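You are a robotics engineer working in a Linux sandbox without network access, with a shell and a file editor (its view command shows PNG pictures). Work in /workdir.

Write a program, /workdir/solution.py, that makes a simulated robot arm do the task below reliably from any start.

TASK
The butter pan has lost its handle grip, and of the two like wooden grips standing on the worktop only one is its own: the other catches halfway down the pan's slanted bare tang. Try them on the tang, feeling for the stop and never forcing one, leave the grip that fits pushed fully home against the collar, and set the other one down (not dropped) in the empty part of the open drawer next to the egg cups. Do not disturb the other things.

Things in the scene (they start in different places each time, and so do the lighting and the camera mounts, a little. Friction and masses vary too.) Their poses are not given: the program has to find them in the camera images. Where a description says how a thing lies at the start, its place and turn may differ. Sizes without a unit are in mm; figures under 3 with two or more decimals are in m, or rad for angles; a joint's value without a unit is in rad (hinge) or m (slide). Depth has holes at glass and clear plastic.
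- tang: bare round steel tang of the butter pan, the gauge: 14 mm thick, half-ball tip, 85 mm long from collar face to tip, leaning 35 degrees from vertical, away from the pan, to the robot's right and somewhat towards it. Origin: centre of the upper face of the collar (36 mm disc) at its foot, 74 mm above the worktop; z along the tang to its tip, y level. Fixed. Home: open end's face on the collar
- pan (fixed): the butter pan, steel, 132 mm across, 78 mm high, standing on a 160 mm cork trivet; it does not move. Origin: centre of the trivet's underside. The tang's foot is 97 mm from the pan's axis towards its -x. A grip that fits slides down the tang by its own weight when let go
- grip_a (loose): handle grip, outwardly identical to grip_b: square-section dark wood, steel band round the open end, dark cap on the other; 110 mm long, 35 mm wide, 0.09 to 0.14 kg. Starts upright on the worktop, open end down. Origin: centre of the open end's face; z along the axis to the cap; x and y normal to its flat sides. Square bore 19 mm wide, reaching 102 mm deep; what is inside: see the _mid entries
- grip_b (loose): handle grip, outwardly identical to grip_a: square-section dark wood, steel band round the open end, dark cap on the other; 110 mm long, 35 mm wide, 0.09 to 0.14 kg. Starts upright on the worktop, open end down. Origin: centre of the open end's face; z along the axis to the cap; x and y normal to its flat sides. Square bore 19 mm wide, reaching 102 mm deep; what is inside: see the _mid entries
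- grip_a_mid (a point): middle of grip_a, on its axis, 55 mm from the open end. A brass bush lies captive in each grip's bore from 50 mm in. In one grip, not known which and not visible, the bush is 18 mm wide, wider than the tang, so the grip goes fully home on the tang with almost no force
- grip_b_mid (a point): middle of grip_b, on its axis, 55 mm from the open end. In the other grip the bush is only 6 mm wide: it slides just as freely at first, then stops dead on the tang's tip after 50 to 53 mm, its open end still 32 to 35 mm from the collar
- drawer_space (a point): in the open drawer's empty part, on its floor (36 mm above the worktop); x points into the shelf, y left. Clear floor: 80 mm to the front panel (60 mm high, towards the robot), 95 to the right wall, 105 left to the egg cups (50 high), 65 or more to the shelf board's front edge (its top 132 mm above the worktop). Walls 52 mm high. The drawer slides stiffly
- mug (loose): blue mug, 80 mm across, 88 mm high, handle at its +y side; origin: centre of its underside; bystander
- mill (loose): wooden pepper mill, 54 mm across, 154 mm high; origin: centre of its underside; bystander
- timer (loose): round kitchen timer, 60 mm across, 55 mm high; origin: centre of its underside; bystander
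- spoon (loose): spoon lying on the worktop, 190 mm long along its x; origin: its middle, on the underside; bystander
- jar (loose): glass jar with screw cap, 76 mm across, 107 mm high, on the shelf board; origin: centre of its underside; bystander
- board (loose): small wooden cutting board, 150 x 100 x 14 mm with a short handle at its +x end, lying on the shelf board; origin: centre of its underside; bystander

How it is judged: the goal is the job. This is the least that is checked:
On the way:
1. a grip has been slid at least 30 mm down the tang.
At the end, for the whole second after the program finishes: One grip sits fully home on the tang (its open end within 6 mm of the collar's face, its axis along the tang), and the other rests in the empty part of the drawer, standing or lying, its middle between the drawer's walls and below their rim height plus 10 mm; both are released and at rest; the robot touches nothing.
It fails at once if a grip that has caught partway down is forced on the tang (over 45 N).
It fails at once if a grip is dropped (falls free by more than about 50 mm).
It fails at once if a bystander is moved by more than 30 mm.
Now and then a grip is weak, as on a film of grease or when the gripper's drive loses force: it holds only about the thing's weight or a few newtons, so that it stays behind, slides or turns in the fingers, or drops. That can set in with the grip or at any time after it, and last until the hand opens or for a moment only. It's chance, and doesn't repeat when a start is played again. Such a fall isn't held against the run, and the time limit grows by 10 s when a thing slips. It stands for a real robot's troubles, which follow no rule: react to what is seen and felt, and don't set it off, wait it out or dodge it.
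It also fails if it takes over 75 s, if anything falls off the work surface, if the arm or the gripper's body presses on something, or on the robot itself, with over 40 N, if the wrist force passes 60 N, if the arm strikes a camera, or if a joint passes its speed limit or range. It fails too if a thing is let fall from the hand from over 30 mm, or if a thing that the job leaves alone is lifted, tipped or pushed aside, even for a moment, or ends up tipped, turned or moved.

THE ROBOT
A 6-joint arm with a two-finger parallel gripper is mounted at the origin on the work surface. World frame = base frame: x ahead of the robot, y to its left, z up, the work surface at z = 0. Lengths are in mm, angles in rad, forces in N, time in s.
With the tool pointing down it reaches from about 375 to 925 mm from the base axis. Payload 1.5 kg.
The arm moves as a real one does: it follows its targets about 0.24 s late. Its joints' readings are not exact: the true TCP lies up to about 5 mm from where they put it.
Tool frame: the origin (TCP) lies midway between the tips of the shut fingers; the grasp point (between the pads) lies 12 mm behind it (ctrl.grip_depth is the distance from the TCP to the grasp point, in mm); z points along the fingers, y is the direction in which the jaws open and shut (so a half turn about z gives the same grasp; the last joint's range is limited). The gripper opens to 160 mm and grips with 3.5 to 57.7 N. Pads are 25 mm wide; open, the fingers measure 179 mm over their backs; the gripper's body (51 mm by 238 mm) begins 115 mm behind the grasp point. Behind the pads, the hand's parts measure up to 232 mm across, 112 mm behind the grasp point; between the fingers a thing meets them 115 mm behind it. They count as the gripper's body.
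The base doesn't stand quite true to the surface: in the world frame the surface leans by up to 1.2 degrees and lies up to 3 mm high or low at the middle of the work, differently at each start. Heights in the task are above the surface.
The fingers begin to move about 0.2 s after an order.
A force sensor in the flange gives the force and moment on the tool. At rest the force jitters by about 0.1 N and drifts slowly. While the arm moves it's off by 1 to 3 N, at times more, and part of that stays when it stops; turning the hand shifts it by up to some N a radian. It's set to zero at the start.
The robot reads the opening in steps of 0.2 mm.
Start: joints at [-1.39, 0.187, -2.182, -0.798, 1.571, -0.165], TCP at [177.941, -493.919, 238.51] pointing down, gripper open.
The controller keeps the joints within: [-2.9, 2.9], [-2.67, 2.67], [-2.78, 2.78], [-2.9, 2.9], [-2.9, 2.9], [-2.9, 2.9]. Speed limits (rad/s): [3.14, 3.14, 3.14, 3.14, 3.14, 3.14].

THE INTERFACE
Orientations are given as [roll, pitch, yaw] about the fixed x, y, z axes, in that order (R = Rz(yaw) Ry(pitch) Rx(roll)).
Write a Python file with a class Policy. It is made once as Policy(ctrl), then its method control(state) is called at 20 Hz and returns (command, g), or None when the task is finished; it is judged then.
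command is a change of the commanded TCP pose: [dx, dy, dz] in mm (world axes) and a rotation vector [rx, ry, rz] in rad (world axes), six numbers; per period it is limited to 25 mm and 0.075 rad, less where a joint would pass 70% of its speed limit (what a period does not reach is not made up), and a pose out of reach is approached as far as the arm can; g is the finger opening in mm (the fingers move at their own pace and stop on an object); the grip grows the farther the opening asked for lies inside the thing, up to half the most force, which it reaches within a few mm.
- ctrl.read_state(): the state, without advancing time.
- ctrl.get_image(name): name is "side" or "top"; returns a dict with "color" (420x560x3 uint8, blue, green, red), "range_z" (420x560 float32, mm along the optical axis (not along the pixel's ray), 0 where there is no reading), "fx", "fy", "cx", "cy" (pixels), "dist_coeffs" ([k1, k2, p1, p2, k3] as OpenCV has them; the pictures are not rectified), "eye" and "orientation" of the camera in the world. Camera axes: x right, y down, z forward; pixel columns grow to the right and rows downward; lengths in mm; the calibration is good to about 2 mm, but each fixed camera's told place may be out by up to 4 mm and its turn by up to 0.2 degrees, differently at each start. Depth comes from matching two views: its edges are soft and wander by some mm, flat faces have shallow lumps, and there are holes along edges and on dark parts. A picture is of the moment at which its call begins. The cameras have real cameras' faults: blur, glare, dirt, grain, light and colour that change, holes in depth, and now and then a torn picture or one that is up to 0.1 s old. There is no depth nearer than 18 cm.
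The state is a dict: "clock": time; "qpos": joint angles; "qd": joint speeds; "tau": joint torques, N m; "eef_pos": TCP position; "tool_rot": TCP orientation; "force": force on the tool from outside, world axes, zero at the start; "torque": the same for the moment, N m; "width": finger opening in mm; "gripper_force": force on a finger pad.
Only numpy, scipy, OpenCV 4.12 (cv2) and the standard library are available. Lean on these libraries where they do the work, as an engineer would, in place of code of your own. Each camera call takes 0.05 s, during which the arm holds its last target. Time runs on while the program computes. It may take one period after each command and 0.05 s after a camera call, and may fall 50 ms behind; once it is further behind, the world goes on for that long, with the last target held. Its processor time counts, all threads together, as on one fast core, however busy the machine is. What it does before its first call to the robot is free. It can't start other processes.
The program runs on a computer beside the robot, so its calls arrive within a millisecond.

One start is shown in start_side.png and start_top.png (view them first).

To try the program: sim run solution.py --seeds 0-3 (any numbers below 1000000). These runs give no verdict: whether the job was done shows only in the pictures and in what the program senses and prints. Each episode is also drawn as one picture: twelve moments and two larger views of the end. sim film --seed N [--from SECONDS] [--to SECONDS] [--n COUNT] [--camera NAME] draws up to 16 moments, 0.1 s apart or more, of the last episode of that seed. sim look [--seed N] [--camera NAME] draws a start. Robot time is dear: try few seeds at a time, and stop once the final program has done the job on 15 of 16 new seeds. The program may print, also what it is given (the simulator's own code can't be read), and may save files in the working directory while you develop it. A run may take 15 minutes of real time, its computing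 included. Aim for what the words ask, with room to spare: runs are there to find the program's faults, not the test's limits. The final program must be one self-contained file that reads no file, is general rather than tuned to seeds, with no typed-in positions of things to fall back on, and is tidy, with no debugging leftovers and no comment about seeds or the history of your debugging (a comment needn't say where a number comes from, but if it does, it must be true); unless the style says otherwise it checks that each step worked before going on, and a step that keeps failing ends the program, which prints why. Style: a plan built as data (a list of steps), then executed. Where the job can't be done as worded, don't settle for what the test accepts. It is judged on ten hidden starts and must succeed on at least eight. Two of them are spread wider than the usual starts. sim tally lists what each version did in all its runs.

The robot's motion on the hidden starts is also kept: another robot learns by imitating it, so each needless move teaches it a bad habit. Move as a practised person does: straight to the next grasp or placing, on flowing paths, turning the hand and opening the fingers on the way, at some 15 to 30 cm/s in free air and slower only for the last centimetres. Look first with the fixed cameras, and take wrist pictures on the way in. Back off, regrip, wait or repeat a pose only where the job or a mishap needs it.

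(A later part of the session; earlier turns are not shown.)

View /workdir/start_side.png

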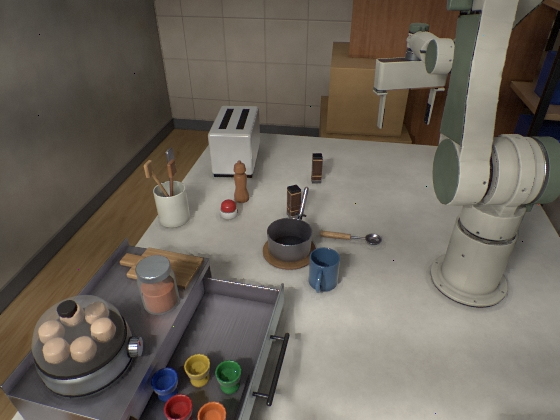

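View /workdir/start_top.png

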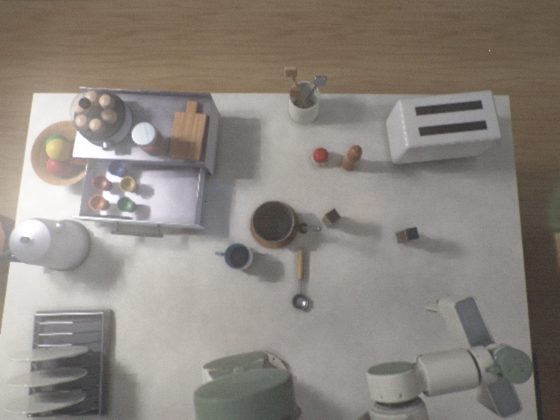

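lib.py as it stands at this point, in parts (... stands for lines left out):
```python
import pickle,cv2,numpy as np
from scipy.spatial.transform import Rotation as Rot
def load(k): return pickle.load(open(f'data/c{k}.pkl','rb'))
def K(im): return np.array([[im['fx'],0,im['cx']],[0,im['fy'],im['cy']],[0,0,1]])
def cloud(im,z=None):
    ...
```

```bash
cd /workdir; cat > solution.py <<'E'
"""Find the butter pan's own grip by trying it on the tang; put the other one in the drawer.

Depth pictures give the rough layout and a relief for keeping clear of things. Exact poses come
from fitting outlines to the colour pictures of both cameras. Just above the tang the held grip is
sighted again, which cancels the errors of arm and cameras; from there on it is guided by feel.

Poses are 4x4 matrices in the world frame; lengths are in mm.
"""
from collections import Counter, deque, namedtuple
from dataclasses import dataclass
from functools import partial
from itertools import product

import cv2
import numpy as np
from numpy.linalg import inv, norm
from scipy import ndimage
from scipy.spatial.transform import Rotation, Slerp

cv2.setNumThreads(1)
X, Y, Z = np.eye(3)

# The things
GRIP_LENGTH, GRIP_WIDTH = 110.0, 35.0
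GRIP_BAND, GRIP_RINGS = 12.0, (33.5, 98.5)      # steel band and light inlays, from the open end
TANG_LENGTH, TANG_RADIUS = 85.0, 7.0
COLLAR_RADIUS, COLLAR_THICKNESS = 18.0, 6.0
PAN_RADIUS, PAN_HEIGHT = 66.0, 78.0
TRIVET_RADIUS, TRIVET_HEIGHT = 80.0, 8.0
DRAWER_FLOOR, DRAWER_WALL = 36.0, 52.0

# Gaps between a grip's open end and the collar
HOME_GAP, CAUGHT_GAPS, SIGHTING_GAP, CLEAR_GAP = 4.0, (25.0, 40.0), 105.0, 133.0

# The robot
PERIOD = 0.05
REACH = (375.0, 925.0)
START_POSITION, START_YAW = (177.941, -493.919, 238.51), -1.225     # the controller's first target
HAND_LENGTH = 250.0                             # about, from the TCP to the wrist
OPEN, SHUT = 62.0, 24.0
TRAVEL_SPEED, TURN_SPEED = 260.0, 1.1
MARGIN = 28.0                                   # air under whatever travels
BUMP_FORCE, TOUCH_FORCE = 16.0, 4.5

GOOD_FIT, FAIR_FIT = 0.40, 0.27                 # outline scores
MAX_FAILURES = 4


class Mishap(Exception):
    """A step did not work; the plan is made anew."""


class GiveUp(Exception):
    """The job cannot go on."""


# ---------------------------------------------------------------- geometry

def unit(v):
    return v / norm(v, axis=-1, keepdims=True)


def pose(position=(0, 0, 0), rotvec=(0, 0, 0)):
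    T = np.eye(4)
    T[:3, :3] = Rotation.from_rotvec(rotvec).as_matrix()
    T[:3, 3] = position
    return T


def spin(degrees, axis=Z):
    return pose(rotvec=np.radians(degrees) * axis)


def apply(T, points):
    return points @ T[:3, :3].T + T[:3, 3]


def turn_between(A, B):
    return Rotation.from_matrix(B[:3, :3] @ A[:3, :3].T).as_rotvec()


def tilt(direction):
    """Degrees from straight up."""
    return np.degrees(np.arccos(np.clip(direction[2], -1, 1)))


def lattice(*axes):
    return np.stack(np.meshgrid(*axes, indexing="ij"), -1).reshape(-1, len(axes))


PAN_TO_TANG = pose((-97, 0, 74)) @ spin(-35, Y)
GRIP_MIDDLE = pose(GRIP_LENGTH / 2 * Z)
GRIP_POINTS = lattice(*2 * [np.linspace(-1, 1, 9) * GRIP_WIDTH / 2], np.linspace(0, GRIP_LENGTH, 28))
TANG_POINTS = lattice((-5, 0, 5), (-5, 0, 5), np.linspace(0, TANG_LENGTH, 22))
HAND_POINTS = np.vstack([                       # open fingers and the body's underside, tool frame
    lattice((-13, 0, 13), np.array([-1, 1]) * (OPEN / 2 + 6), np.linspace(-120, 0, 9)),
    lattice((-26, 0, 26), np.linspace(-119, 119, 21), (-123, -170))])


# ---------------------------------------------------------------- pictures

class Camera:
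    """A fixed camera, as a pinhole model of its rectified and enlarged picture."""
    ZOOM = 2

    def __init__(self, image):
        h, w = image["range_z"].shape
        K = np.array([[image["fx"], 0, image["cx"]], [0, image["fy"], image["cy"]], [0, 0, 1]])
        dist = np.asarray(image["dist_coeffs"], float)
        self.K = np.diag([self.ZOOM, self.ZOOM, 1.0]) @ K
        self.maps = cv2.initUndistortRectifyMap(K, dist, None, self.K, (w * self.ZOOM, h * self.ZOOM), cv2.CV_32FC1)
        self.R = Rotation.from_euler("xyz", image["orientation"]).as_matrix()
        self.eye = np.array(image["eye"], float)
        self.told_eye = self.eye.copy()
        pixels = np.dstack(np.meshgrid(np.arange(w), np.arange(h))).astype(np.float32)
        rays = cv2.undistortPoints(pixels.reshape(-1, 1, 2), K, dist).reshape(h, w, 2)
        self.rays = np.dstack([rays, np.ones((h, w))]) @ self.R.T

    def project(self, points):
        q = (points - self.eye) @ (self.K @ self.R.T).T
        return (q[..., :2] / q[..., 2:]).astype(np.float32)


class View:
    """One or three pictures from a camera, merged and prepared for outline fitting."""

    def __init__(self, camera, images):
        self.camera, self.images = camera, images
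        colour = images[0]["color"]
        if len(images) == 3:
            a, b, c = (image["color"] for image in images)
            colour = np.maximum(np.minimum(a, b), np.minimum(np.maximum(a, b), c))
        both = cv2.transform(colour.astype(np.float32), np.float32([[.5, .5, 0], [0, .5, .5]]))
        both /= np.float32(np.percentile(both[::8, ::8], 75))
        cool, warm = (cv2.remap(c, *camera.maps, cv2.INTER_CUBIC) for c in cv2.split(both))
        # Outlines are read in blue-green with thin highlights removed, the inlays in red-green.
        cool = cv2.morphologyEx(cool, cv2.MORPH_OPEN, cv2.getStructuringElement(cv2.MORPH_ELLIPSE, (9, 9)))
        self.cool, self.warm = (cv2.GaussianBlur(c, (0, 0), 0.8) for c in (cool, warm))

    def cloud(self):
        """World points, without those that hang in the air along depth edges."""
        depth = np.array([image["range_z"] for image in self.images])
        count = (depth > 0).sum(0)
        mean = (depth.sum(0) / np.maximum(count, 1)).astype(np.float32)
        box = np.ones((3, 3))
        jump = cv2.dilate(mean, box) - cv2.erode(np.where(count > 0, mean, np.float32(1e5)), box)
        good = (count > 0) & (jump < 40)
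        return self.camera.rays[good] * mean[good][:, None] + self.camera.told_eye


# ---------------------------------------------------------------- outlines
# A model maps the eye's place (in the thing's frame) to the edge pieces seen from there, as rows of
# point (3), direction along the edge (3), direction off the thing (3), kind, weight.

STEP, RIDGE = 0, 1      # dark thing against a lighter ground; light line on a dark ground
BLOOM = 0.6             # how far the lighter ground seems to reach into a dark thing


def edges(points, along, outward, kind=STEP, weight=1.0):
    rows = np.empty((len(points), 11))
    rows[:, :3] = points - (BLOOM * outward if kind == STEP else 0)
    rows[:, 3:6], rows[:, 6:9], rows[:, 9], rows[:, 10] = along, outward, kind, weight
    return rows


def line(a, b, *look):
    count = max(2, int(norm(b - a) / 5))
    return edges(a + np.outer((np.arange(count) + .5) / count, b - a), unit(b - a), *look)


def moved(T, rows):
    return np.c_[apply(T, rows[:, :3]), rows[:, 3:6] @ T[:3, :3].T, rows[:, 6:9] @ T[:3, :3].T, rows[:, 9:]]


def placed(model, T):
    return lambda eye: moved(T, model(apply(inv(T), eye)))


def disc_edges(eye, radius, low, high, count, weight):
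    """The outline of a disc, and which of it lies on the eye's side."""
    angle = np.arange(count) * 2 * np.pi / count
    out = np.c_[np.cos(angle), np.sin(angle), 0 * angle]
    near = out @ eye > radius
    upper = near != (eye[2] > (low + high) / 2)
    points = radius * out + np.outer(np.where(upper, high, low), Z)
    return edges(points, np.cross(Z, out), out + np.outer(np.where(upper, 1, -1), Z), STEP, weight), near


def grip_edges(eye, bare=GRIP_LENGTH):
    """A grip; beyond `bare` from the open end, fingers cover its y faces."""
    half, faces = GRIP_WIDTH / 2, [X, Y, -X, -Y]
    seen = [eye @ n > half for n in faces]
    rows = []
    for i, n in enumerate(faces):
        m = faces[(i + 1) % 4]
        if seen[i] != seen[(i + 1) % 4]:
            rows.append(line(half * (n + m) + GRIP_BAND * Z, half * (n + m) + (bare - 2) * Z, n + m))
        marks = []
        if seen[i] != (eye[2] < 0):
            marks.append((0, n - Z, STEP, 0.5))
        if seen[i] != (eye[2] > GRIP_LENGTH):
            marks.append((GRIP_LENGTH, n + Z, STEP, 2 if bare == GRIP_LENGTH else 1))
        if unit(eye - half * n - GRIP_LENGTH / 2 * Z) @ n > 0.3:
            marks += [(z, Z, RIDGE, 1.5) for z in GRIP_RINGS]
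        rows += [line(half * (n - .8 * m) + z * Z, half * (n + .8 * m) + z * Z, *look)
                 for z, *look in marks if z <= bare or i % 2 == 0]
    return np.vstack(rows)


def tang_edges(eye):
    side = unit(np.cross(Z, eye))
    ball = (TANG_LENGTH - TANG_RADIUS) * Z
    collar, _ = disc_edges(eye, COLLAR_RADIUS, -COLLAR_THICKNESS, 0, 24, 2)
    angle = np.radians([-50, -17, 17, 50])
    out = np.outer(np.cos(angle), unit(np.cross(eye, side))) + np.outer(np.sin(angle), side)
    return np.vstack([collar[np.abs(collar[:, :3] @ side) > TANG_RADIUS + 1],
                      edges(ball + TANG_RADIUS * out, np.cross(unit(eye), out), out)]
                     + [line(TANG_RADIUS * s + 15 * Z, TANG_RADIUS * s + ball, s) for s in (side, -side)])


def pot_edges(eye):
    """The pan's far rim and the part of the trivet that the pan does not hide."""
    rim, near = disc_edges(eye, PAN_RADIUS, PAN_HEIGHT, PAN_HEIGHT, 60, 0.5)
    trivet, _ = disc_edges(eye, TRIVET_RADIUS, 0, TRIVET_HEIGHT, 60, 0.5)
    return np.vstack([rim[~near], trivet[trivet[:, :3] @ unit(eye * (1, 1, 0)) > -20]])


def pan_edges(eye):
    return np.vstack([pot_edges(eye), placed(tang_edges, PAN_TO_TANG)(eye)])


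class Outline:
    """Scores how well a model lies on the pictures' edges, for poses near T."""

    def __init__(self, views, model, T):
        self.parts = []
        for view in views:
            rows = model(apply(inv(T), view.camera.eye))
            world = moved(T, rows)
            at = view.camera.project(world[:, :3])
            along, outward = (view.camera.project(world[:, :3] + 5 * world[:, i:i + 3]) - at for i in (3, 6))
            normal = unit(along[:, ::-1] * (1, -1) + 1e-6)
            normal *= np.sign((normal * outward).sum(1, keepdims=True))
            weight = rows[:, 10] * norm(along, axis=1) / norm(along, axis=1).max()
            for kind in (STEP, RIDGE):
                these = rows[:, 9] == kind
                if these.any():
                    self.parts.append((view, kind, rows[these, :3], np.float32(normal[these]), weight[these]))

    def score(self, poses, blur=1.0):
        total = 0
        for view, kind, points, normal, weight in self.parts:
            at = view.camera.project(points @ poses[:, :3, :3].transpose(0, 2, 1) + poses[:, None, :3, 3])
            image = view.cool if kind == STEP else view.warm

            def read(offset):
                return cv2.remap(image, at + offset * normal, None, cv2.INTER_LINEAR, borderMode=cv2.BORDER_REPLICATE)

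            if kind == STEP:
                contrast = read(1.3 * blur) - read(-1.3 * blur)
            else:
                contrast = 2 * (read(0) - np.maximum(read(3), read(-3)))
            total = total + (contrast / np.sqrt(np.abs(contrast) + 0.05)) @ weight
        return total / sum(part[-1].sum() for part in self.parts)


Fit = namedtuple("Fit", "pose score")
FREEDOMS = ("x", "y", "z", "roll", "pitch", "yaw")      # in the thing's own frame; mm and degrees


def nudged(T, ranges, pivot):
    changes = lattice(*(ranges.get(name, [0.0]) for name in FREEDOMS))
    D = np.tile(np.eye(4), (len(changes), 1, 1))
    D[:, :3, :3] = Rotation.from_rotvec(np.radians(changes[:, 3:])).as_matrix()
    D[:, :3, 3] = changes[:, :3] + pivot * (Z - D[:, :3, 2])
    return T @ D


def search(views, model, T, pivot=0.0, **spans):
    """The best pose on a grid round T; each freedom is given as (span, step)."""
    poses = nudged(T, {name: np.arange(-(s // d), s // d + 1.0) * d for name, (s, d) in spans.items()}, pivot)
    scores = Outline(views, model, T).score(poses, blur=1.8)
    return Fit(poses[scores.argmax()], scores.max())


def refine(views, model, T, pivot=0.0, **steps):
    """Pattern search from T with shrinking steps."""
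    outline = Outline(views, model, T)
    for scale in (1, 1, .5, .5, .5, .25, .25, .25, .12, .12):
        poses = nudged(T, {name: np.array([0, -scale, scale]) * d for name, d in steps.items()}, pivot)
        scores = outline.score(poses)
        T = poses[scores.argmax()]
    return Fit(T, scores.max())


def best(fits):
    return max(fits, key=lambda fit: fit.score)


def fit_held(views, expected, fingertips):
    """A grip in the hand. It may have slid along the pads or turned between them."""
    model = partial(grip_edges, bare=np.clip(fingertips - 3, 25, 100))
    pivot = fingertips + 12
    polish = partial(refine, views, model, pivot=pivot, x=1, y=1, z=1, pitch=1)
    fit = polish(search(views, model, expected, x=(9, 3), y=(9, 3), z=(9, 3)).pose)
    if fit.score < GOOD_FIT:
        centred = expected @ pose((inv(expected) @ fit.pose)[1, 3] * Y)
        rough = best(search(views, model, centred @ pose(pivot * Z) @ spin(turn, Y) @ pose(-pivot * Z), pivot,
                            x=(9, 3), z=(45, 3), pitch=(8, 4)) for turn in (-40, -20, 0, 20, 40))
        fit = best([fit, polish(search(views, model, rough.pose, pivot, x=(3, 1.5), y=(6, 2), pitch=(4, 2)).pose)])
    return fit


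def fit_on_tang(views, home, bare=GRIP_LENGTH):
    """A grip anywhere along the tang, turned about as in `home`."""
    model = partial(grip_edges, bare=bare)
    rough = search(views, model, home @ pose(42 * Z), x=(2, 2), z=(48, 2))
    return refine(views, model, rough.pose, x=1, y=1, z=1)


def fit_standing(views, near, span=10):
    rough = best(search(views, grip_edges, near @ spin(yaw), x=(span, 2.5), y=(span, 2.5)) for yaw in range(0, 90, 15))
    return refine(views, grip_edges, refine(views, grip_edges, rough.pose, x=1, y=1, yaw=3).pose, x=.5, y=.5, yaw=1)


def fit_fallen(views, middle, direction):
    """A grip lying roughly along `direction`, with its cap at either end."""
    fits = []
    for axis in (direction, -direction):
        level = unit(np.cross(axis, Z))
        T = pose(middle)
        T[:3, :3] = np.c_[np.cross(level, axis), level, axis]
        T, pivot = T @ inv(GRIP_MIDDLE), GRIP_LENGTH / 2
        T = search(views, grip_edges, T, pivot, x=(6, 3), y=(9, 3), z=(18, 3), roll=(12, 4)).pose
        T = search(views, grip_edges, T, pivot, x=(6, 2), y=(2, 2), z=(4, 2), pitch=(9, 3)).pose
        fits.append(refine(views, grip_edges, T, pivot, x=1, y=1, z=1, roll=1, pitch=1))
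    return best(fits)


# ---------------------------------------------------------------- the scene

CELL = 4.0
GRID = np.dstack(np.meshgrid(np.arange(100, 1000, CELL), np.arange(-800, 800, CELL), indexing="ij"))
RADIUS = norm(GRID, axis=2)
IN_REACH = (RADIUS > REACH[0] - 50) & (RADIUS < REACH[1])
UNSEEN = -100.0


def cells(points):
    index = np.round((points[..., :2] - GRID[0, 0]) / CELL).astype(int)
    return tuple(np.clip(index[..., i], 0, GRID.shape[i] - 1) for i in (0, 1))


def distance_to(point):
    return norm(GRID - point[:2], axis=2)


def ring(inner, outer):
    n = int(outer / CELL)
    r = np.hypot(*np.mgrid[-n:n + 1, -n:n + 1]) * CELL
    return ((r >= inner) & (r <= outer)).astype(np.uint8)


def share(relief, heights, radii):
    """For each cell, the share of a ring round it that lies between two heights."""
    kernel = ring(*radii)
    return cv2.filter2D(np.float32((relief > heights[0]) & (relief < heights[1])), -1, kernel / kernel.sum())


def peaks(score, count, apart=0):
    score = np.where(IN_REACH, score, -np.inf)
    for _ in range(count):
        xy = GRID[np.unravel_index(score.argmax(), score.shape)]
        yield xy
        score = np.where(distance_to(xy) < apart, -np.inf, score)


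def fit_plane(cloud):
    """The worktop as z = a x + b y + c."""
    points = cloud[::5]
    points = points[(np.abs(points[:, 2]) < 25) & (points[:, 0] > 200) & (norm(points[:, :2], axis=1) < 850)]
    A = np.c_[points[:, :2], np.ones(len(points))]
    keep = np.ones(len(points), bool)
    for _ in range(5):
        plane = np.linalg.lstsq(A[keep], points[keep, 2], rcond=None)[0]
        error = points[:, 2] - A @ plane
        keep = np.abs(error) < 2.5 * error[keep].std()
    return plane


def height_above(plane, points):
    return points[..., 2] - points[..., :2] @ plane[:2] - plane[2]


class Scene:
    """What the first look shows: worktop, tang, grips, drawer, and a relief of everything else."""

    def __init__(self, views, tool):
        clouds = [view.cloud() for view in views]
        self.planes = [fit_plane(cloud) for cloud in clouds]
        self.plane = np.average(self.planes, axis=0, weights=(2, 1))
        self.relief = self.measure_relief(clouds, tool)
        self.tang = self.find_tang(views)
        self.grip_poses = self.find_grips(views)
        self.drawer, self.drawer_floor = self.find_drawer()
        for T in self.grip_poses:
            self.relief[distance_to(T[:3, 3]) < 38] = 0
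        self.stamp(self.relief, apply(self.tang, TANG_POINTS))

    def measure_relief(self, clouds, tool):
        """Heights above the worktop, leaving out the hand."""
        relief = np.full(GRID.shape[:2], UNSEEN, np.float32)
        for cloud, plane in zip(clouds, self.planes):
            height = np.float32(height_above(plane, cloud))
            hand = (norm(cloud[:, :2] - tool[:2, 3], axis=1) < 160) & (cloud[:, 2] > tool[2, 3] - 25)
            keep = (height < 300) & ~hand
            np.maximum.at(relief, cells(cloud[keep]), height[keep])
        relief = np.where(relief > UNSEEN, relief, cv2.dilate(relief, np.ones((3, 3))))
        return cv2.medianBlur(relief, 3)

    def stamp(self, relief, points):
        np.maximum.at(relief, cells(points), np.float32(self.height(points)))

    def height(self, points):
        return height_above(self.plane, points)

    def on_worktop(self, xy, height=0.0):
        up = unit(np.append(-self.plane[:2], 1))
        return pose(np.append(xy, xy @ self.plane[:2] + self.plane[2] + height), np.cross(Z, up))

    def find_tang(self, views):
        """Fits the pan, and shifts both cameras so that they agree on where the tang is."""
        rim = (share(self.relief, (30, 95), (58, 68)) - share(self.relief, (45, 400), (0, 44))
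               - share(self.relief, (30, 400), (80, 92)))
        pan = best(search(views[1:], pot_edges, self.on_worktop(xy), x=(16, 2), y=(16, 2))
                   for xy in peaks(rim, 2, 60)).pose
        pan = best(search(views, pan_edges, pan @ spin(yaw), x=(3, 3), y=(3, 3), yaw=(9, 1.5))
                   for yaw in range(0, 141, 20)).pose
        alone = [refine([view], pan_edges, search([view], pan_edges, pan, x=(14, 2), y=(10, 2), yaw=(2, 1)).pose,
                        x=1, y=1, yaw=.6).pose for view in views]
        side, top = (T[:2, 3] for T in alone)
        pan = alone[0].copy()
        pan[:3, 3] = self.on_worktop(top + (0.5, 0.3) * (side - top))[:3, 3]
        for view, T in zip(views, alone):
            view.camera.eye += pan[:3, 3] - T[:3, 3]
        pan, score = refine(views, pan_edges, pan, x=.5, y=.5, yaw=.4)
        if score < 0.2:
            raise Mishap("the pan and its tang are not to be seen")
        tang = pan @ PAN_TO_TANG
        for view in views:
            facing = tang.copy()
            facing[:3, :3] = view.camera.R
            fit = refine([view], placed(tang_edges, inv(facing) @ tang), facing, x=.5, y=.5)
            view.camera.eye += facing[:3, 3] - fit.pose[:3, 3]
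        return tang

    def find_grips(self, views):
        """Both grips, the one nearer to the tang first."""
        tops = (share(self.relief, (92, 122), (0, 14)) - share(self.relief, (125, 400), (0, 24))
                - share(self.relief, (85, 400), (32, 44)))
        found = []
        for xy in peaks(tops, 5, 45):
            fit = fit_standing(views, self.on_worktop(xy))
            if fit.score > FAIR_FIT and all(norm(fit.pose[:3, 3] - T[:3, 3]) > GRIP_WIDTH for T in found):
                found.append(fit.pose)
            if len(found) == 2:
                return sorted(found, key=lambda T: norm(T[:3, 3] - apply(self.tang, GRIP_LENGTH * Z)))
        raise Mishap(f"{len(found)} of the two grips to be seen")

    def find_drawer(self):
        """The roomiest place on the drawer's floor, and a mask of the clear floor round it."""
        floor = ndimage.binary_closing(np.abs(self.relief - DRAWER_FLOOR) < 10, iterations=2)
        room = ndimage.distance_transform_edt(floor) * CELL * IN_REACH
        if room.max() < 40:
            raise Mishap("no room to be seen in the drawer")
        xy = GRID[room > 0.9 * room.max()].mean(0)
        return self.on_worktop(xy, DRAWER_FLOOR), (room > 10) & (distance_to(xy) < 110)

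    def find_stray(self, views, tool, known):
        """The best fit of a grip to whatever has risen above the relief `known`."""
        relief = self.measure_relief([view.cloud() for view in views], tool)
        risen = (relief - np.maximum(cv2.dilate(known, ring(0, 6)), 0) > 18) & (relief < 200) & IN_REACH
        labels, count = ndimage.label(ndimage.binary_opening(risen, np.ones((3, 3))))
        sizes = np.bincount(labels.ravel(), minlength=count + 1)[1:]
        fits = [Fit(None, 0)]
        for label in np.argsort(-sizes)[:2] + 1:
            blob = labels == label
            top, xy = np.percentile(relief[blob], 80), GRID[blob].mean(0)
            ground = DRAWER_FLOOR if self.drawer_floor[cells(xy)] else 0
            if top - ground > 90:
                fits.append(fit_standing(views, self.on_worktop(xy, ground), 15))
            heading = np.linalg.svd(GRID[blob] - xy, full_matrices=False)[2][0]
            slope = np.polyfit((GRID[blob] - xy) @ heading, relief[blob], 1)[0]
            middle = self.on_worktop(xy, max(np.median(relief[blob]) - 15, ground + GRIP_WIDTH / 2))[:3, 3]
            fits.append(fit_fallen(views, middle, unit(np.append(heading, slope))))
        return best(fits)

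    def free_place(self, relief, near):
        """A roomy place on the worktop, in easy reach and not far from `near`."""
        room = ndimage.distance_transform_edt(np.abs(relief) < 10) * CELL
        score = np.minimum(room, 100) - 0.1 * distance_to(near) - np.maximum(np.abs(RADIUS - 600) - 100, 0)
        return self.on_worktop(next(peaks(score, 1)))


# ---------------------------------------------------------------- paths

def trajectory(start, legs, blend=7):
    """One pose per period along legs of (pose, speed), with corners and changes of speed rounded."""
    poses = np.array([start] + [T for T, _ in legs])
    times = np.cumsum([0] + [max(norm(B[:3, 3] - A[:3, 3]) / speed, norm(turn_between(A, B)) / TURN_SPEED, 1e-3)
                             for A, (B, speed) in zip(poses, legs)])
    t = np.clip(np.arange(2 - blend, times[-1] / PERIOD + blend) * PERIOD, 0, times[-1])
    first = Rotation.from_matrix(start[:3, :3])
    turns = (Slerp(times, Rotation.from_matrix(poses[:, :3, :3]))(t) * first.inv()).as_rotvec()
    rows = np.column_stack([np.interp(t, times, poses[:, i, 3]) for i in range(3)] + [turns])
    window = np.hanning(blend + 2)[1:-1]
    rows = np.column_stack([np.convolve(column, window / window.sum(), "valid") for column in rows.T])
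    path = np.tile(np.eye(4), (len(rows), 1, 1))
    path[:, :3, :3] = (Rotation.from_rotvec(rows[:, 3:]) * first).as_matrix()
    path[:, :3, 3] = rows[:, :3]
    return path


def route(scene, relief, start, goal, radius, hang):
    """Legs straight from start to goal, arching over what stands between, and turning on the way.

    What travels is `radius` wide and hangs down by `hang`.
    """
    a, b = start[:3, 3], goal[:3, 3]
    points = np.linspace(a, b, 25)
    lift = np.array([relief[max(i - n, 0):i + n + 1, max(j - n, 0):j + n + 1].max(where=ring(0, radius)[
        max(n - i, 0):n + relief.shape[0] - i, max(n - j, 0):n + relief.shape[1] - j] > 0, initial=0)
        for n in [int(radius / CELL)] for i, j in zip(*cells(points))]) + hang + MARGIN - scene.height(points)
    lift = np.maximum(lift, 0)
    corners, i = [a, points[0] + lift[0] * Z], 0
    while i < len(points) - 1:
        slopes = (lift[i + 1:] - lift[i]) / np.arange(1, len(points) - i)
        i += 1 + np.flatnonzero(slopes >= slopes.max() - 1e-9)[-1]
        corners.append(points[i] + lift[i] * Z)
    corners = np.array(corners + [b])
    progress = np.cumsum(norm(np.diff(corners, axis=0) * (1, 1, 0.35), axis=1) + 1e-6)
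    legs = []
    for corner, done in zip(corners[1:], progress / progress[-1]):
        T = pose(rotvec=done * turn_between(start, goal)) @ start
        T[:3, 3] = corner
        legs.append((T, TRAVEL_SPEED))
    return legs


def strain(tool):
    """Zero for a pose that suits the arm: wrist within reach, last joint well inside its range."""
    wrist = apply(tool, -HAND_LENGTH * Z)[:2]
    heading = tool[:2, 0] - tool[2, 0] / (tool[2, 2] - 1) * tool[:2, 2]
    twist = np.arccos(np.clip(unit(heading) @ unit(wrist), -1, 1))
    return (10 * max(twist - 2.1, 0) + max(REACH[0] - norm(wrist), norm(wrist) - 850, 0) / 30
            + max(tilt(-tool[:3, 2]) - 50, 0) / 10)


# ---------------------------------------------------------------- the job

STANDING, FALLEN, HELD, CAUGHT, HOME, STOWED, LOST = "standing", "fallen", "held", "caught", "home", "stowed", "lost"
Step = namedtuple("Step", "action grip")


@dataclass(eq=False)
class Grip:
    name: str
    pose: np.ndarray            # where it rests, or last rested
    place: str = STANDING
    fits: bool = None           # None until tried


class Policy:
    def __init__(self, ctrl):
        self.ctrl = ctrl
        self.state = None
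        self.history = deque(maxlen=8)          # the latest states
        self.target = pose(START_POSITION, START_YAW * Z) @ spin(180, X)
        self.opening = OPEN
        self.cameras, self.scene, self.grips = {}, None, []
        self.in_hand = None                     # the held grip's pose in the tool frame
        self.way_out = []                       # legs of tool poses with which the next move begins
        self.script = self.execute()

    def control(self, state):
        self.state = state
        self.history.append(state)
        target = next(self.script, None)
        if target is None:
            return None
        command = np.r_[target[:3, 3] - self.target[:3, 3], turn_between(self.target, target)]
        self.target = target
        return command, self.opening

    # ------------------------------------------------------------ plan

    def make_plan(self):
        """The steps that remain, on the guess that an untried grip will fit."""
        if self.scene is None:
            return [Step(self.survey, None)]
        own = next(grip for grip in self.grips if grip.fits is not False)
        plan = []
        for grip in sorted(self.grips, key=lambda grip: grip.place not in (HELD, LOST)):
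            if grip.place == LOST:
                return [Step(self.find, grip)]
            if grip.place == (HOME if grip is own else STOWED):
                continue
            actions = [] if grip.place == HELD else [self.pick]
            if grip is not own:
                actions += [self.stow, self.release]
            elif tilt(grip.pose[:3, 2]) > 45:
                return [Step(action, grip) for action in actions + [self.stand_up, self.release]]
            else:
                actions += [self.offer, self.try_on, self.release]
            plan += [Step(action, grip) for action in actions]
        return plan + [Step(self.finish, None)]

    def execute(self):
        """Runs the plan, and makes it anew after a mishap or when a step returns news."""
        failures = Counter()
        try:
            while True:
                for step in self.make_plan():
                    try:
                        news = yield from step.action(step.grip)
                    except Mishap as mishap:
                        news = f"{step.action.__name__} failed: {mishap}"
                        failures[step] += 1
                        if failures[step] >= MAX_FAILURES:
                            raise GiveUp(news)
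                    if news:
                        print(f"{self.state['clock']:.1f} s: {news}")
                        break
                    if step.action == self.finish:
                        print(f"{self.state['clock']:.1f} s: done")
                        return
        except GiveUp as reason:
            print(f"Giving up: {reason}")

    # ------------------------------------------------------------ senses

    def tool(self, ago=0):
        state = self.history[max(-1 - ago, -len(self.history))]
        return pose(state["eef_pos"], Rotation.from_euler("xyz", state["tool_rot"]).as_rotvec())

    def recent(self, key):
        return np.mean([state[key] for state in list(self.history)[-3:]], axis=0)

    def look(self, count=1):
        views = []
        for name in ("side", "top"):
            images = [self.ctrl.get_image(name) for _ in range(count)]
            if name not in self.cameras:
                self.cameras[name] = Camera(images[0])
            views.append(View(self.cameras[name], images))
        return views

    def obstacles(self, without=None):
        relief = self.scene.relief.copy()
        for grip in self.grips:
            if grip is not without and grip.place not in (HELD, LOST):
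                self.scene.stamp(relief, apply(grip.pose, GRIP_POINTS))
        return relief

    def fingertips(self):
        """How far the TCP is from the held grip's open end, along its axis."""
        return inv(self.in_hand)[2, 3]

    def gap(self, T):
        return (inv(self.scene.tang) @ T)[2, 3]

    def check_hold(self):
        if self.in_hand is not None and self.state["width"] < GRIP_WIDTH - 5:
            grip = next(grip for grip in self.grips if grip.place == HELD)
            grip.place, self.in_hand, self.way_out = LOST, None, []
            raise Mishap(f"{grip.name} slipped out of the fingers")

    # ------------------------------------------------------------ moves

    def wait(self, until=lambda: False, timeout=1.0):
        for _ in range(round(timeout / PERIOD)):
            if until():
                return True
            yield self.target
        return until()

    def glide(self, legs, frame=np.eye(4), touch=None):
        """Moves a frame fixed to the tool along the legs, after leaving the last place.

        Returns True if it stopped because `touch` felt something.
        """
        legs = [(T @ frame, speed) for T, speed in self.way_out] + legs
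        self.way_out = []
        rest = self.recent("force")
        for T in trajectory(self.target @ frame, legs):
            self.check_hold()
            if touch and touch():
                yield self.tool()
                return True
            if norm(self.state["force"] - rest) > BUMP_FORCE:
                yield self.tool()
                yield from self.follow([(self.tool(ago=5), 80)])
                raise Mishap("bumped into something")
            yield T @ inv(frame)
        return False

    def follow(self, legs):
        yield from trajectory(self.target, legs)

    def arrive(self, within):
        """Waits for the arm to catch up, and makes up for any motion the controller left out."""
        if not (yield from self.wait(lambda: norm(self.tool()[:3, 3] - self.target[:3, 3]) < within, 1.2)):
            goal, self.target = self.target, self.tool()
            yield from self.glide([(goal, 60)])
            yield from self.wait(timeout=0.3)

    def departure(self):
        return self.way_out[-1][0] if self.way_out else self.target

    def legs_to(self, tool):
        """Legs for the empty hand."""
        return route(self.scene, self.obstacles(), self.departure(), tool, 60, 10)

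    def carry(self, goal, approach, touch=None):
        """Brings the held grip to `goal`, and on through the legs of `approach`."""
        frame = self.in_hand @ GRIP_MIDDLE
        start = self.departure() @ frame
        radius = 60 if max(tilt(start[:3, 2]), tilt(goal[:3, 2])) < 45 else 85
        legs = route(self.scene, self.obstacles(), start, goal @ GRIP_MIDDLE, radius, 57)
        return (yield from self.glide(legs + [(T @ GRIP_MIDDLE, speed) for T, speed in approach], frame, touch))

    def crowding(self, tools, without=None):
        """For each tool pose, by how much the open hand lacks a finger's breadth of air."""
        relief = cv2.dilate(self.obstacles(without), ring(0, 12))
        points = np.array([apply(T, HAND_POINTS) for T in tools])
        below = relief[cells(points)]
        return np.maximum(np.where(below > 12, below + 12 - self.scene.height(points), 0).max(1), 0)

    def choose_placing(self, poses, extra=0.0):
        """Of the poses for the held grip, the one that is clear and takes the least turning."""
        tools = [T @ inv(self.in_hand) for T in poses]
        cost = [strain(T) + norm(turn_between(self.target, T)) for T in tools] + self.crowding(tools) / 4 + extra
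        return poses[np.argmin(cost)]

    def set_down(self, goal):
        """Lowers the held grip at `goal` until it is felt to rest, and returns its pose."""
        rest = deque(maxlen=8)

        def resting():
            rest.append(self.state["force"][2])
            low = (self.tool() @ self.in_hand)[2, 3] - goal[2, 3] < 45
            return low and rest[-1] - np.median(rest) > TOUCH_FORCE - 1

        approach = [(pose(height * Z) @ goal, speed) for height, speed in ((35, 150), (9, 45), (-14, 16))]
        if not (yield from self.carry(pose(75 * Z) @ goal, approach, resting)):
            yield from self.wait(resting, 0.3)
            yield self.tool()
        return self.tool() @ self.in_hand

    def slide_on(self, home, limit, wary):
        """Slides the held grip down the tang, giving way sideways, until something stops it.

        Returns the greatest force felt along the tang.
        """
        axis = home[:3, 2]
        force, torque = self.recent("force"), self.recent("torque")
        stages = ((TANG_LENGTH + 7, 60), (TANG_LENGTH - 9, 30), (CAUGHT_GAPS[1] + 2, 55),
                  (CAUGHT_GAPS[0] - 1, 14 if wary else 22), (9, 50), (-8, 12))
        start = self.target @ self.in_hand
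        legs = [(home @ pose(gap * Z), speed) for gap, speed in stages if gap < self.gap(start)] or [(start, 10)]
        path = trajectory(start, legs, blend=5)
        aside = np.zeros(3)
        for T in [*path, *5 * [path[-1]]]:
            self.check_hold()
            if (self.state["force"] - force) @ axis > limit or norm(self.state["force"] - force) > BUMP_FORCE:
                break
            # The moment at the flange tells the sideways push on the open end better than the force does.
            push = np.cross(axis, self.state["torque"] - torque) / 0.3
            if norm(push) > 0.5:
                aside += unit(push) * min(1.2 * (norm(push) - 0.5), 8) * PERIOD
            yield pose(aside) @ T @ inv(self.in_hand)
        yield pose(0.5 * axis) @ self.tool()
        yield from self.wait(timeout=0.15)
        return max((state["force"] - force) @ axis for state in self.history)

    # ------------------------------------------------------------ steps

    def survey(self, _):
        self.cameras = {}
        self.scene = Scene(self.look(3), self.tool())
        self.grips = [Grip(name, T) for name, T in zip(("the near grip", "the far grip"), self.scene.grip_poses)]
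        yield self.target
        return "found the tang, both grips and the drawer"

    def choose_grasp(self, grip):
        """The grip's pose, turned so that the jaws close along its y, and the tool's pose on it."""
        for_tang = grip is next(g for g in self.grips if g.fits is not False)
        if grip.place != FALLEN:
            holds = [(0, 0, 75, 0), (0, 0, 90, 1.5)]
        else:
            # A slanted hold lets the hand stand the grip up; an upright one only lets it be moved.
            holds = [(side * pitch, side * 7, 60, cost if for_tang else 2 - cost / 2) for side in (1, -1)
                     for pitch, cost in ((45, 0), (55, 0.5), (90, 4))]
        options = []
        for quarter, (pitch, aside, height, cost) in product(range(4), holds):
            T = grip.pose @ spin(90 * quarter)
            tool = T @ pose((aside, 0, height)) @ spin(pitch, Y) @ pose(-self.ctrl.grip_depth * Z, np.pi * X)
            if tilt(-tool[:3, 2]) < 60:
                onward = min(norm(turn_between(T, self.scene.tang @ spin(half))) for half in (0, 180))
                cost += strain(tool) + norm(turn_between(self.target, tool)) / 2 + for_tang * onward
                options.append((T, tool, cost))
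        crowding = self.crowding([tool for _, tool, _ in options], grip)
        choice = np.argmin([cost for *_, cost in options] + crowding / 4)
        if crowding[choice] > 25 and grip.place == FALLEN:
            raise GiveUp(f"there is no room for the hand where {grip.name} has fallen")
        return options[choice][:2]

    def pick(self, grip):
        T, tool = self.choose_grasp(grip)
        self.opening = OPEN
        offset = apply(inv(tool), self.target[:3, 3])
        if norm(offset[:2]) < 12 and offset[2] > -100 and norm(turn_between(self.target, tool)) < 0.25:
            self.way_out, legs = [], []
        else:
            legs = self.legs_to(tool @ pose(-92 * Z))
        yield from self.glide(legs + [(tool @ pose(-25 * Z), 170), (tool, 90)])
        yield from self.arrive(7)
        self.opening = SHUT
        yield from self.wait(lambda: self.state["gripper_force"] > 15 and self.state["width"] < GRIP_WIDTH + 2, 0.9)
        if abs(self.state["width"] - GRIP_WIDTH) > 3:
            grip.place = LOST
            raise Mishap(f"the fingers closed to {self.state['width']:.0f} mm")
        self.in_hand = inv(self.tool()) @ T
        on_tang, grip.pose, grip.place = grip.place in (CAUGHT, HOME), T, HELD
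        self.way_out = self.off_tang() if on_tang else [(pose(45 * Z) @ self.target, 180)]

    def off_tang(self):
        rise = CLEAR_GAP - self.gap(self.target @ self.in_hand)
        return [(pose(rise * self.scene.tang[:3, 2]) @ self.target, 140)]

    def offer(self, grip):
        """Brings the grip before the tang's tip, and sights how it really lies in the hand."""
        home = self.choose_placing([self.scene.tang @ spin(half) for half in (0, 180)])
        hover = home @ pose(SIGHTING_GAP * Z)
        if not self.way_out and norm(apply(inv(hover), (self.target @ self.in_hand)[:3, 3])) < 60:
            yield from self.glide([(hover, 100)], self.in_hand)
        else:
            yield from self.carry(home @ pose(CLEAR_GAP * Z), [(hover, 110)])
        for attempt in range(3):
            yield from self.arrive(1.5)
            self.check_hold()
            expected = self.tool() @ self.in_hand
            fit = fit_held(self.look(3 if attempt else 1), expected, self.fingertips())
            yield self.target
            if fit.score < FAIR_FIT:
                continue
            self.in_hand = inv(self.tool()) @ fit.pose
            if norm(fit.pose[:3, 3] - expected[:3, 3]) < 14 and norm(turn_between(expected, fit.pose)) < 0.08:
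                return
            print(f"{grip.name} has shifted in the fingers")
            back = pose(max(SIGHTING_GAP - self.gap(fit.pose), 0) * home[:3, 2]) @ fit.pose
            yield from self.glide([(back, 100), (hover, 100)], self.in_hand)
        raise Mishap(f"no steady sight of {grip.name} before the tang")

    def try_on(self, grip):
        home = min((self.scene.tang @ spin(half) for half in (0, 180)),
                   key=lambda T: norm(turn_between(self.target @ self.in_hand, T)))
        grip.pose = home
        for limit in (TOUCH_FORCE, 8, 12):
            force = yield from self.slide_on(home, limit, wary=grip.fits is None)
            reached = self.tool() @ self.in_hand
            if self.gap(reached) > TANG_LENGTH - 12:
                break
            fit = fit_on_tang(self.look(), home, np.clip(self.fingertips() - 3, 25, 100))
            yield self.target
            gap = self.gap(fit.pose if fit.score > FAIR_FIT else reached)
            slid = gap - self.gap(reached) > 8
            if gap < HOME_GAP:
                grip.fits = True
                next(other for other in self.grips if other is not grip).fits = False
                return
            if CAUGHT_GAPS[0] < gap < CAUGHT_GAPS[1] and (force > 6 or slid):
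                return (yield from self.reject(grip, home @ pose(gap * Z), slid))
            self.in_hand = self.in_hand @ pose((gap - self.gap(reached)) * Z)
        yield from self.glide([(pose((SIGHTING_GAP - self.gap(reached)) * home[:3, 2]) @ self.target, 100)])
        raise Mishap(f"{grip.name} does not slide on")

    def reject(self, grip, seen, slid):
        """Notes that the grip has caught; if the hold on it has given, lets go to take it anew."""
        if grip.fits:
            raise GiveUp("both grips catch on the tang")
        grip.fits, grip.pose = False, seen
        next(other for other in self.grips if other is not grip).fits = True
        self.way_out = self.off_tang()
        if slid:
            yield from self.let_go(grip, CAUGHT)
        return f"{grip.name} catches {self.gap(seen):.0f} mm from the collar"

    def stow(self, grip):
        """Sets the grip down in the drawer: standing, or lying if it is held that way."""
        standing = [self.scene.drawer @ spin(yaw) for yaw in range(0, 360, 15)]
        lying = [T @ pose(GRIP_WIDTH / 2 * Z) @ spin(side, Y) @ inv(GRIP_MIDDLE) for T in standing for side in (90, -90)]
        overhang = [(~self.scene.drawer_floor[cells(apply(T, GRIP_POINTS))]).mean() for T in standing + lying]
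        grip.pose = yield from self.set_down(self.choose_placing(standing + lying, 20 * np.array(overhang)))

    def stand_up(self, grip):
        """Stands a fallen grip on the worktop, or lays it where it can be taken at a slant."""
        place = self.scene.free_place(self.obstacles(), grip.pose[:3, 3])
        poses = [place @ spin(yaw) for yaw in range(0, 360, 15)]
        if abs(self.in_hand[2, 2]) < 0.4:
            poses = [T @ pose(GRIP_WIDTH / 2 * Z) @ spin(side, Y) @ inv(GRIP_MIDDLE) for T in poses for side in (90, -90)]
        slants = [T @ GRIP_MIDDLE @ spin(np.sign(T[2, 0]) * 45, Y) @ spin(180, X) for T in poses]
        extra = 0 if abs(self.in_hand[2, 2]) >= 0.4 else self.crowding(slants) / 4 + [
            min(strain(T), strain(T @ spin(180))) for T in slants]
        grip.pose = yield from self.set_down(self.choose_placing(poses, extra))

    def let_go(self, grip, place):
        self.opening = OPEN
        if not (yield from self.wait(lambda: self.state["width"] > GRIP_WIDTH + 8)):
            raise Mishap("the fingers do not open")
        beyond = apply(self.in_hand, GRIP_POINTS)[:, 2].min()
        self.way_out = [(self.target @ pose((beyond - 30) * Z), 170)]
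        grip.place, self.in_hand = place, None

    def classify(self, T):
        """The place of a grip that rests at T."""
        on_tang = inv(self.scene.tang) @ T
        middle = (T @ GRIP_MIDDLE)[:3, 3]
        if norm(on_tang[:2, 3]) < 10 and tilt(on_tang[:3, 2]) < 10:
            return HOME if on_tang[2, 3] < HOME_GAP + 1 else CAUGHT
        if self.scene.drawer_floor[cells(middle)] and self.scene.height(middle) < DRAWER_FLOOR + DRAWER_WALL + 20:
            return STOWED
        return STANDING if tilt(T[:3, 2]) < 15 else FALLEN

    def release(self, grip):
        yield from self.let_go(grip, self.classify(grip.pose))
        if grip.place not in (HOME, STOWED):
            yield from self.glide([])
            grip.place = LOST
            return f"{grip.name} is set down, to be taken anew"

    def spot(self, views, grip):
        """Looks for a grip where it last rested; the hand may hide it from the top camera."""
        if self.classify(grip.pose) in (HOME, CAUGHT):
            home = grip.pose @ pose(-self.gap(grip.pose) * Z)
            return best(fit_on_tang(these, home) for these in (views, views[:1]))
        if tilt(grip.pose[:3, 2]) < 15:
            ground = DRAWER_FLOOR if self.scene.drawer_floor[cells(grip.pose[:3, 3])] else 0
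            near = self.scene.on_worktop(grip.pose[:2, 3], ground)
            return best(fit_standing(these, near) for these in (views, views[:1]))
        rough = search(views[:1], grip_edges, grip.pose, y=(9, 3), z=(9, 3))
        return refine(views[:1], grip_edges, rough.pose, GRIP_LENGTH / 2, y=1, z=1, roll=1)

    def find(self, grip):
        """Finds a grip that has left the hand: first where it was, then, with the arm aside, anywhere."""
        self.opening = OPEN
        yield from self.wait(timeout=0.5)
        fit = self.spot(self.look(), grip)
        if fit.score < GOOD_FIT:
            self.way_out = [(self.target @ pose(-40 * Z), 150)]
            yield from self.glide(self.legs_to(pose(START_POSITION, START_YAW * Z) @ spin(180, X)))
            yield from self.arrive(10)
            views = self.look(3)
            fit = best([self.scene.find_stray(views, self.tool(), self.obstacles())] + [
                fit_on_tang(views, self.scene.tang @ spin(turn)) for turn in range(0, 90, 15)
                if all(other.place not in (HOME, CAUGHT) for other in self.grips)])
        yield self.target
        if fit.score < FAIR_FIT:
            raise Mishap(f"{grip.name} is not to be seen")
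        grip.pose, grip.place = fit.pose, self.classify(fit.pose)
        if grip.place == HOME:
            for other in self.grips:
                other.fits = other is grip
        return f"{grip.name} is {grip.place}"

    def finish(self, _):
        """Draws the hand clear and sees that both grips have stayed where they were put."""
        if self.way_out:
            yield from self.glide([])
        yield from self.arrive(8)
        views = self.look()
        for grip in self.grips:
            fit = self.spot(views, grip)
            if fit.score < FAIR_FIT or self.classify(fit.pose) != grip.place:
                grip.place = LOST
                raise Mishap(f"{grip.name} is not seen where it was put")
E
cat > devtail.py <<'E'

# ---- development logging
import pickle, os, time
np.set_printoptions(precision=1, suppress=True, linewidth=200, legacy='1.25')
_P = Policy
def _wrap(name, show):
    f = globals()[name]
    def g(*a, **k):
        r = f(*a, **k); show(r, *a); return r
    globals()[name] = g
def _h(r, views, exp, ft):
    D = inv(exp) @ r.pose
    print('   held', D[:3, 3], np.degrees(Rotation.from_matrix(D[:3, :3]).as_rotvec())[1].round(1), round(float(r.score), 2))
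_wrap('fit_held', _h)
_wrap('fit_on_tang', lambda r, v, home, *a: print('   ontang', len(v), (inv(home) @ r.pose)[:3, 3], round(float(r.score), 2)))
class Policy(_P):
    def __init__(s, c):
        super().__init__(c); s.log = []; s.pics = []; s.tag = ''
    def look(s, n=1):
        v = super().look(n); s.pics.append((s.state['clock'], [x.images for x in v], s.tool(), s.in_hand)); return v
    def spot(s, v, g):
        r = super().spot(v, g); print('   spot', g.name, g.place, round(float(r.score), 2), r.pose[:3, 3] - g.pose[:3, 3]); return r
    def slide_on(s, home, *a, **k):
        n = len(s.log); t0 = s.recent('torque')
        r = yield from super().slide_on(home, *a, **k)
        lat = max(norm(np.cross(home[:3, 2], l[0]['torque'] - t0)) / .3 for l in s.log[n:-6])
        print(f"   slide t={s.state['clock']:.1f} F={r:.1f} lat={lat:.1f}", (inv(home) @ s.tool() @ s.in_hand)[:3, 3]); return r
    def set_down(s, goal):
        r = yield from super().set_down(goal)
        print(f"   down t={s.state['clock']:.1f}", r[:3, 3] - goal[:3, 3]); return r
    def control(s, st):
        s.log.append((dict(st), s.target.copy(), s.in_hand, s.opening))
        if s.in_hand is not None and s.opening == SHUT and st['gripper_force'] < 20 and not s.tag:
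            s.tag = 'w'; print('   WEAK force', round(st['clock'], 1), st['gripper_force'], st['width'])
        r = super().control(st)
        if r is None or (st['clock'] > 72 and not hasattr(s, 'saved')):
            s.saved = 1
            e = s.pics[0][1][0][0]['eye']; name = f'data/r{e[0]:.0f}_{e[1]:.0f}.pkl'; print('  ', name)
            pickle.dump(dict(log=s.log, pics=s.pics), open(name, 'wb'))
        return r
E
cat > t.py <<'E'
import pickle,cv2,numpy as np,time,sys,glob
import solution as so
from solution import *
np.set_printoptions(precision=2,suppress=True,linewidth=200,legacy='1.25')
START=pose(START_POSITION)
def scene(ims):
    views=[View(Camera(i[0]),i[:3]) for i in ims]
    return views,Scene(views,START)
def draw(v,items,c,size=(130,100),z=4):
    img=cv2.remap(v.images[0]['color'],*v.camera.maps,cv2.INTER_CUBIC)
    u=v.camera.project(c).astype(int)
    img=cv2.resize(cv2.getRectSubPix(img,size,(float(u[0]),float(u[1]))),None,fx=z,fy=z,interpolation=cv2.INTER_CUBIC)
    for m,T in items:
        rows=m(apply(inv(T),v.camera.eye))
        for p,r in zip(v.camera.project(apply(T,rows[:,:3])),rows):
            q=(p-u+np.array(size)/2)*z-.5
            cv2.circle(img,tuple(np.round(q*4).astype(int).tolist()),5,(0,0,255) if r[9] else (0,255,0),-1,cv2.LINE_AA,2)
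    return img
if __name__=='__main__':
  out=[]
  for k in range(8):
    d=pickle.load(open(f'data/c{k}.pkl','rb'))
    t=time.process_time(); views,S=scene([d['imgs'][0::2],d['imgs'][1::2]]); t=time.process_time()-t
    print(k,round(t,2),S.tang[:3,3],[g[:2,3] for g in S.grip_poses],S.drawer[:3,3])
    h=cv2.applyColorMap(np.clip((S.relief[::-1,::-1]+20)/280*255,0,255).astype(np.uint8),cv2.COLORMAP_TURBO); h[S.drawer_floor[::-1,::-1]]//=2
    out.append(h)
  cv2.imwrite('pics/h.png',cv2.resize(np.vstack([np.hstack(out[i:i+2]) for i in(0,2,4,6)]),None,fx=2,fy=2,interpolation=cv2.INTER_NEAREST))
E
OMP_NUM_THREADS=1 python3 t.py
```

View /workdir/pics/h.png

```text
0 0.6 [ 472.37 -120.02   74.4 ] [array([ 405.2 , -208.43]), array([ 473.39, -447.36])] [608.   256.    33.79]
1 0.78 [ 450.96 -109.68   70.42] [array([ 548.91, -245.25]), array([ 489.37, -464.62])] [569.6  257.92  36.04]
2 0.59 [501.19 -38.77  71.89] [array([ 455.35, -144.45]), array([ 519.25, -431.34])] [580.   282.    39.04]
3 0.6 [ 557.66 -135.06   75.81] [array([ 423.97, -120.97]), array([ 534.09, -472.81])] [596.52 278.    43.  ]
4 0.51 [ 556.05 -169.6    73.4 ] [array([ 528.6 , -336.26]), array([ 382.5 , -185.21])] [600.59 287.06  33.88]
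5 0.54 [ 651.67 -106.24   74.64] [array([ 505.95, -126.12]), array([ 475.26, -414.43])] [595.8  263.6   43.35]
6 0.57 [575.1  -80.86  73.82] [array([ 628.25, -347.19]), array([ 518.04, -366.03])] [599.74 273.22  36.46]
7 0.51 [ 644.91 -139.47   75.93] [array([ 500.89, -123.18]), array([ 498.49, -477.01])] [586.55 258.91  43.45]
```

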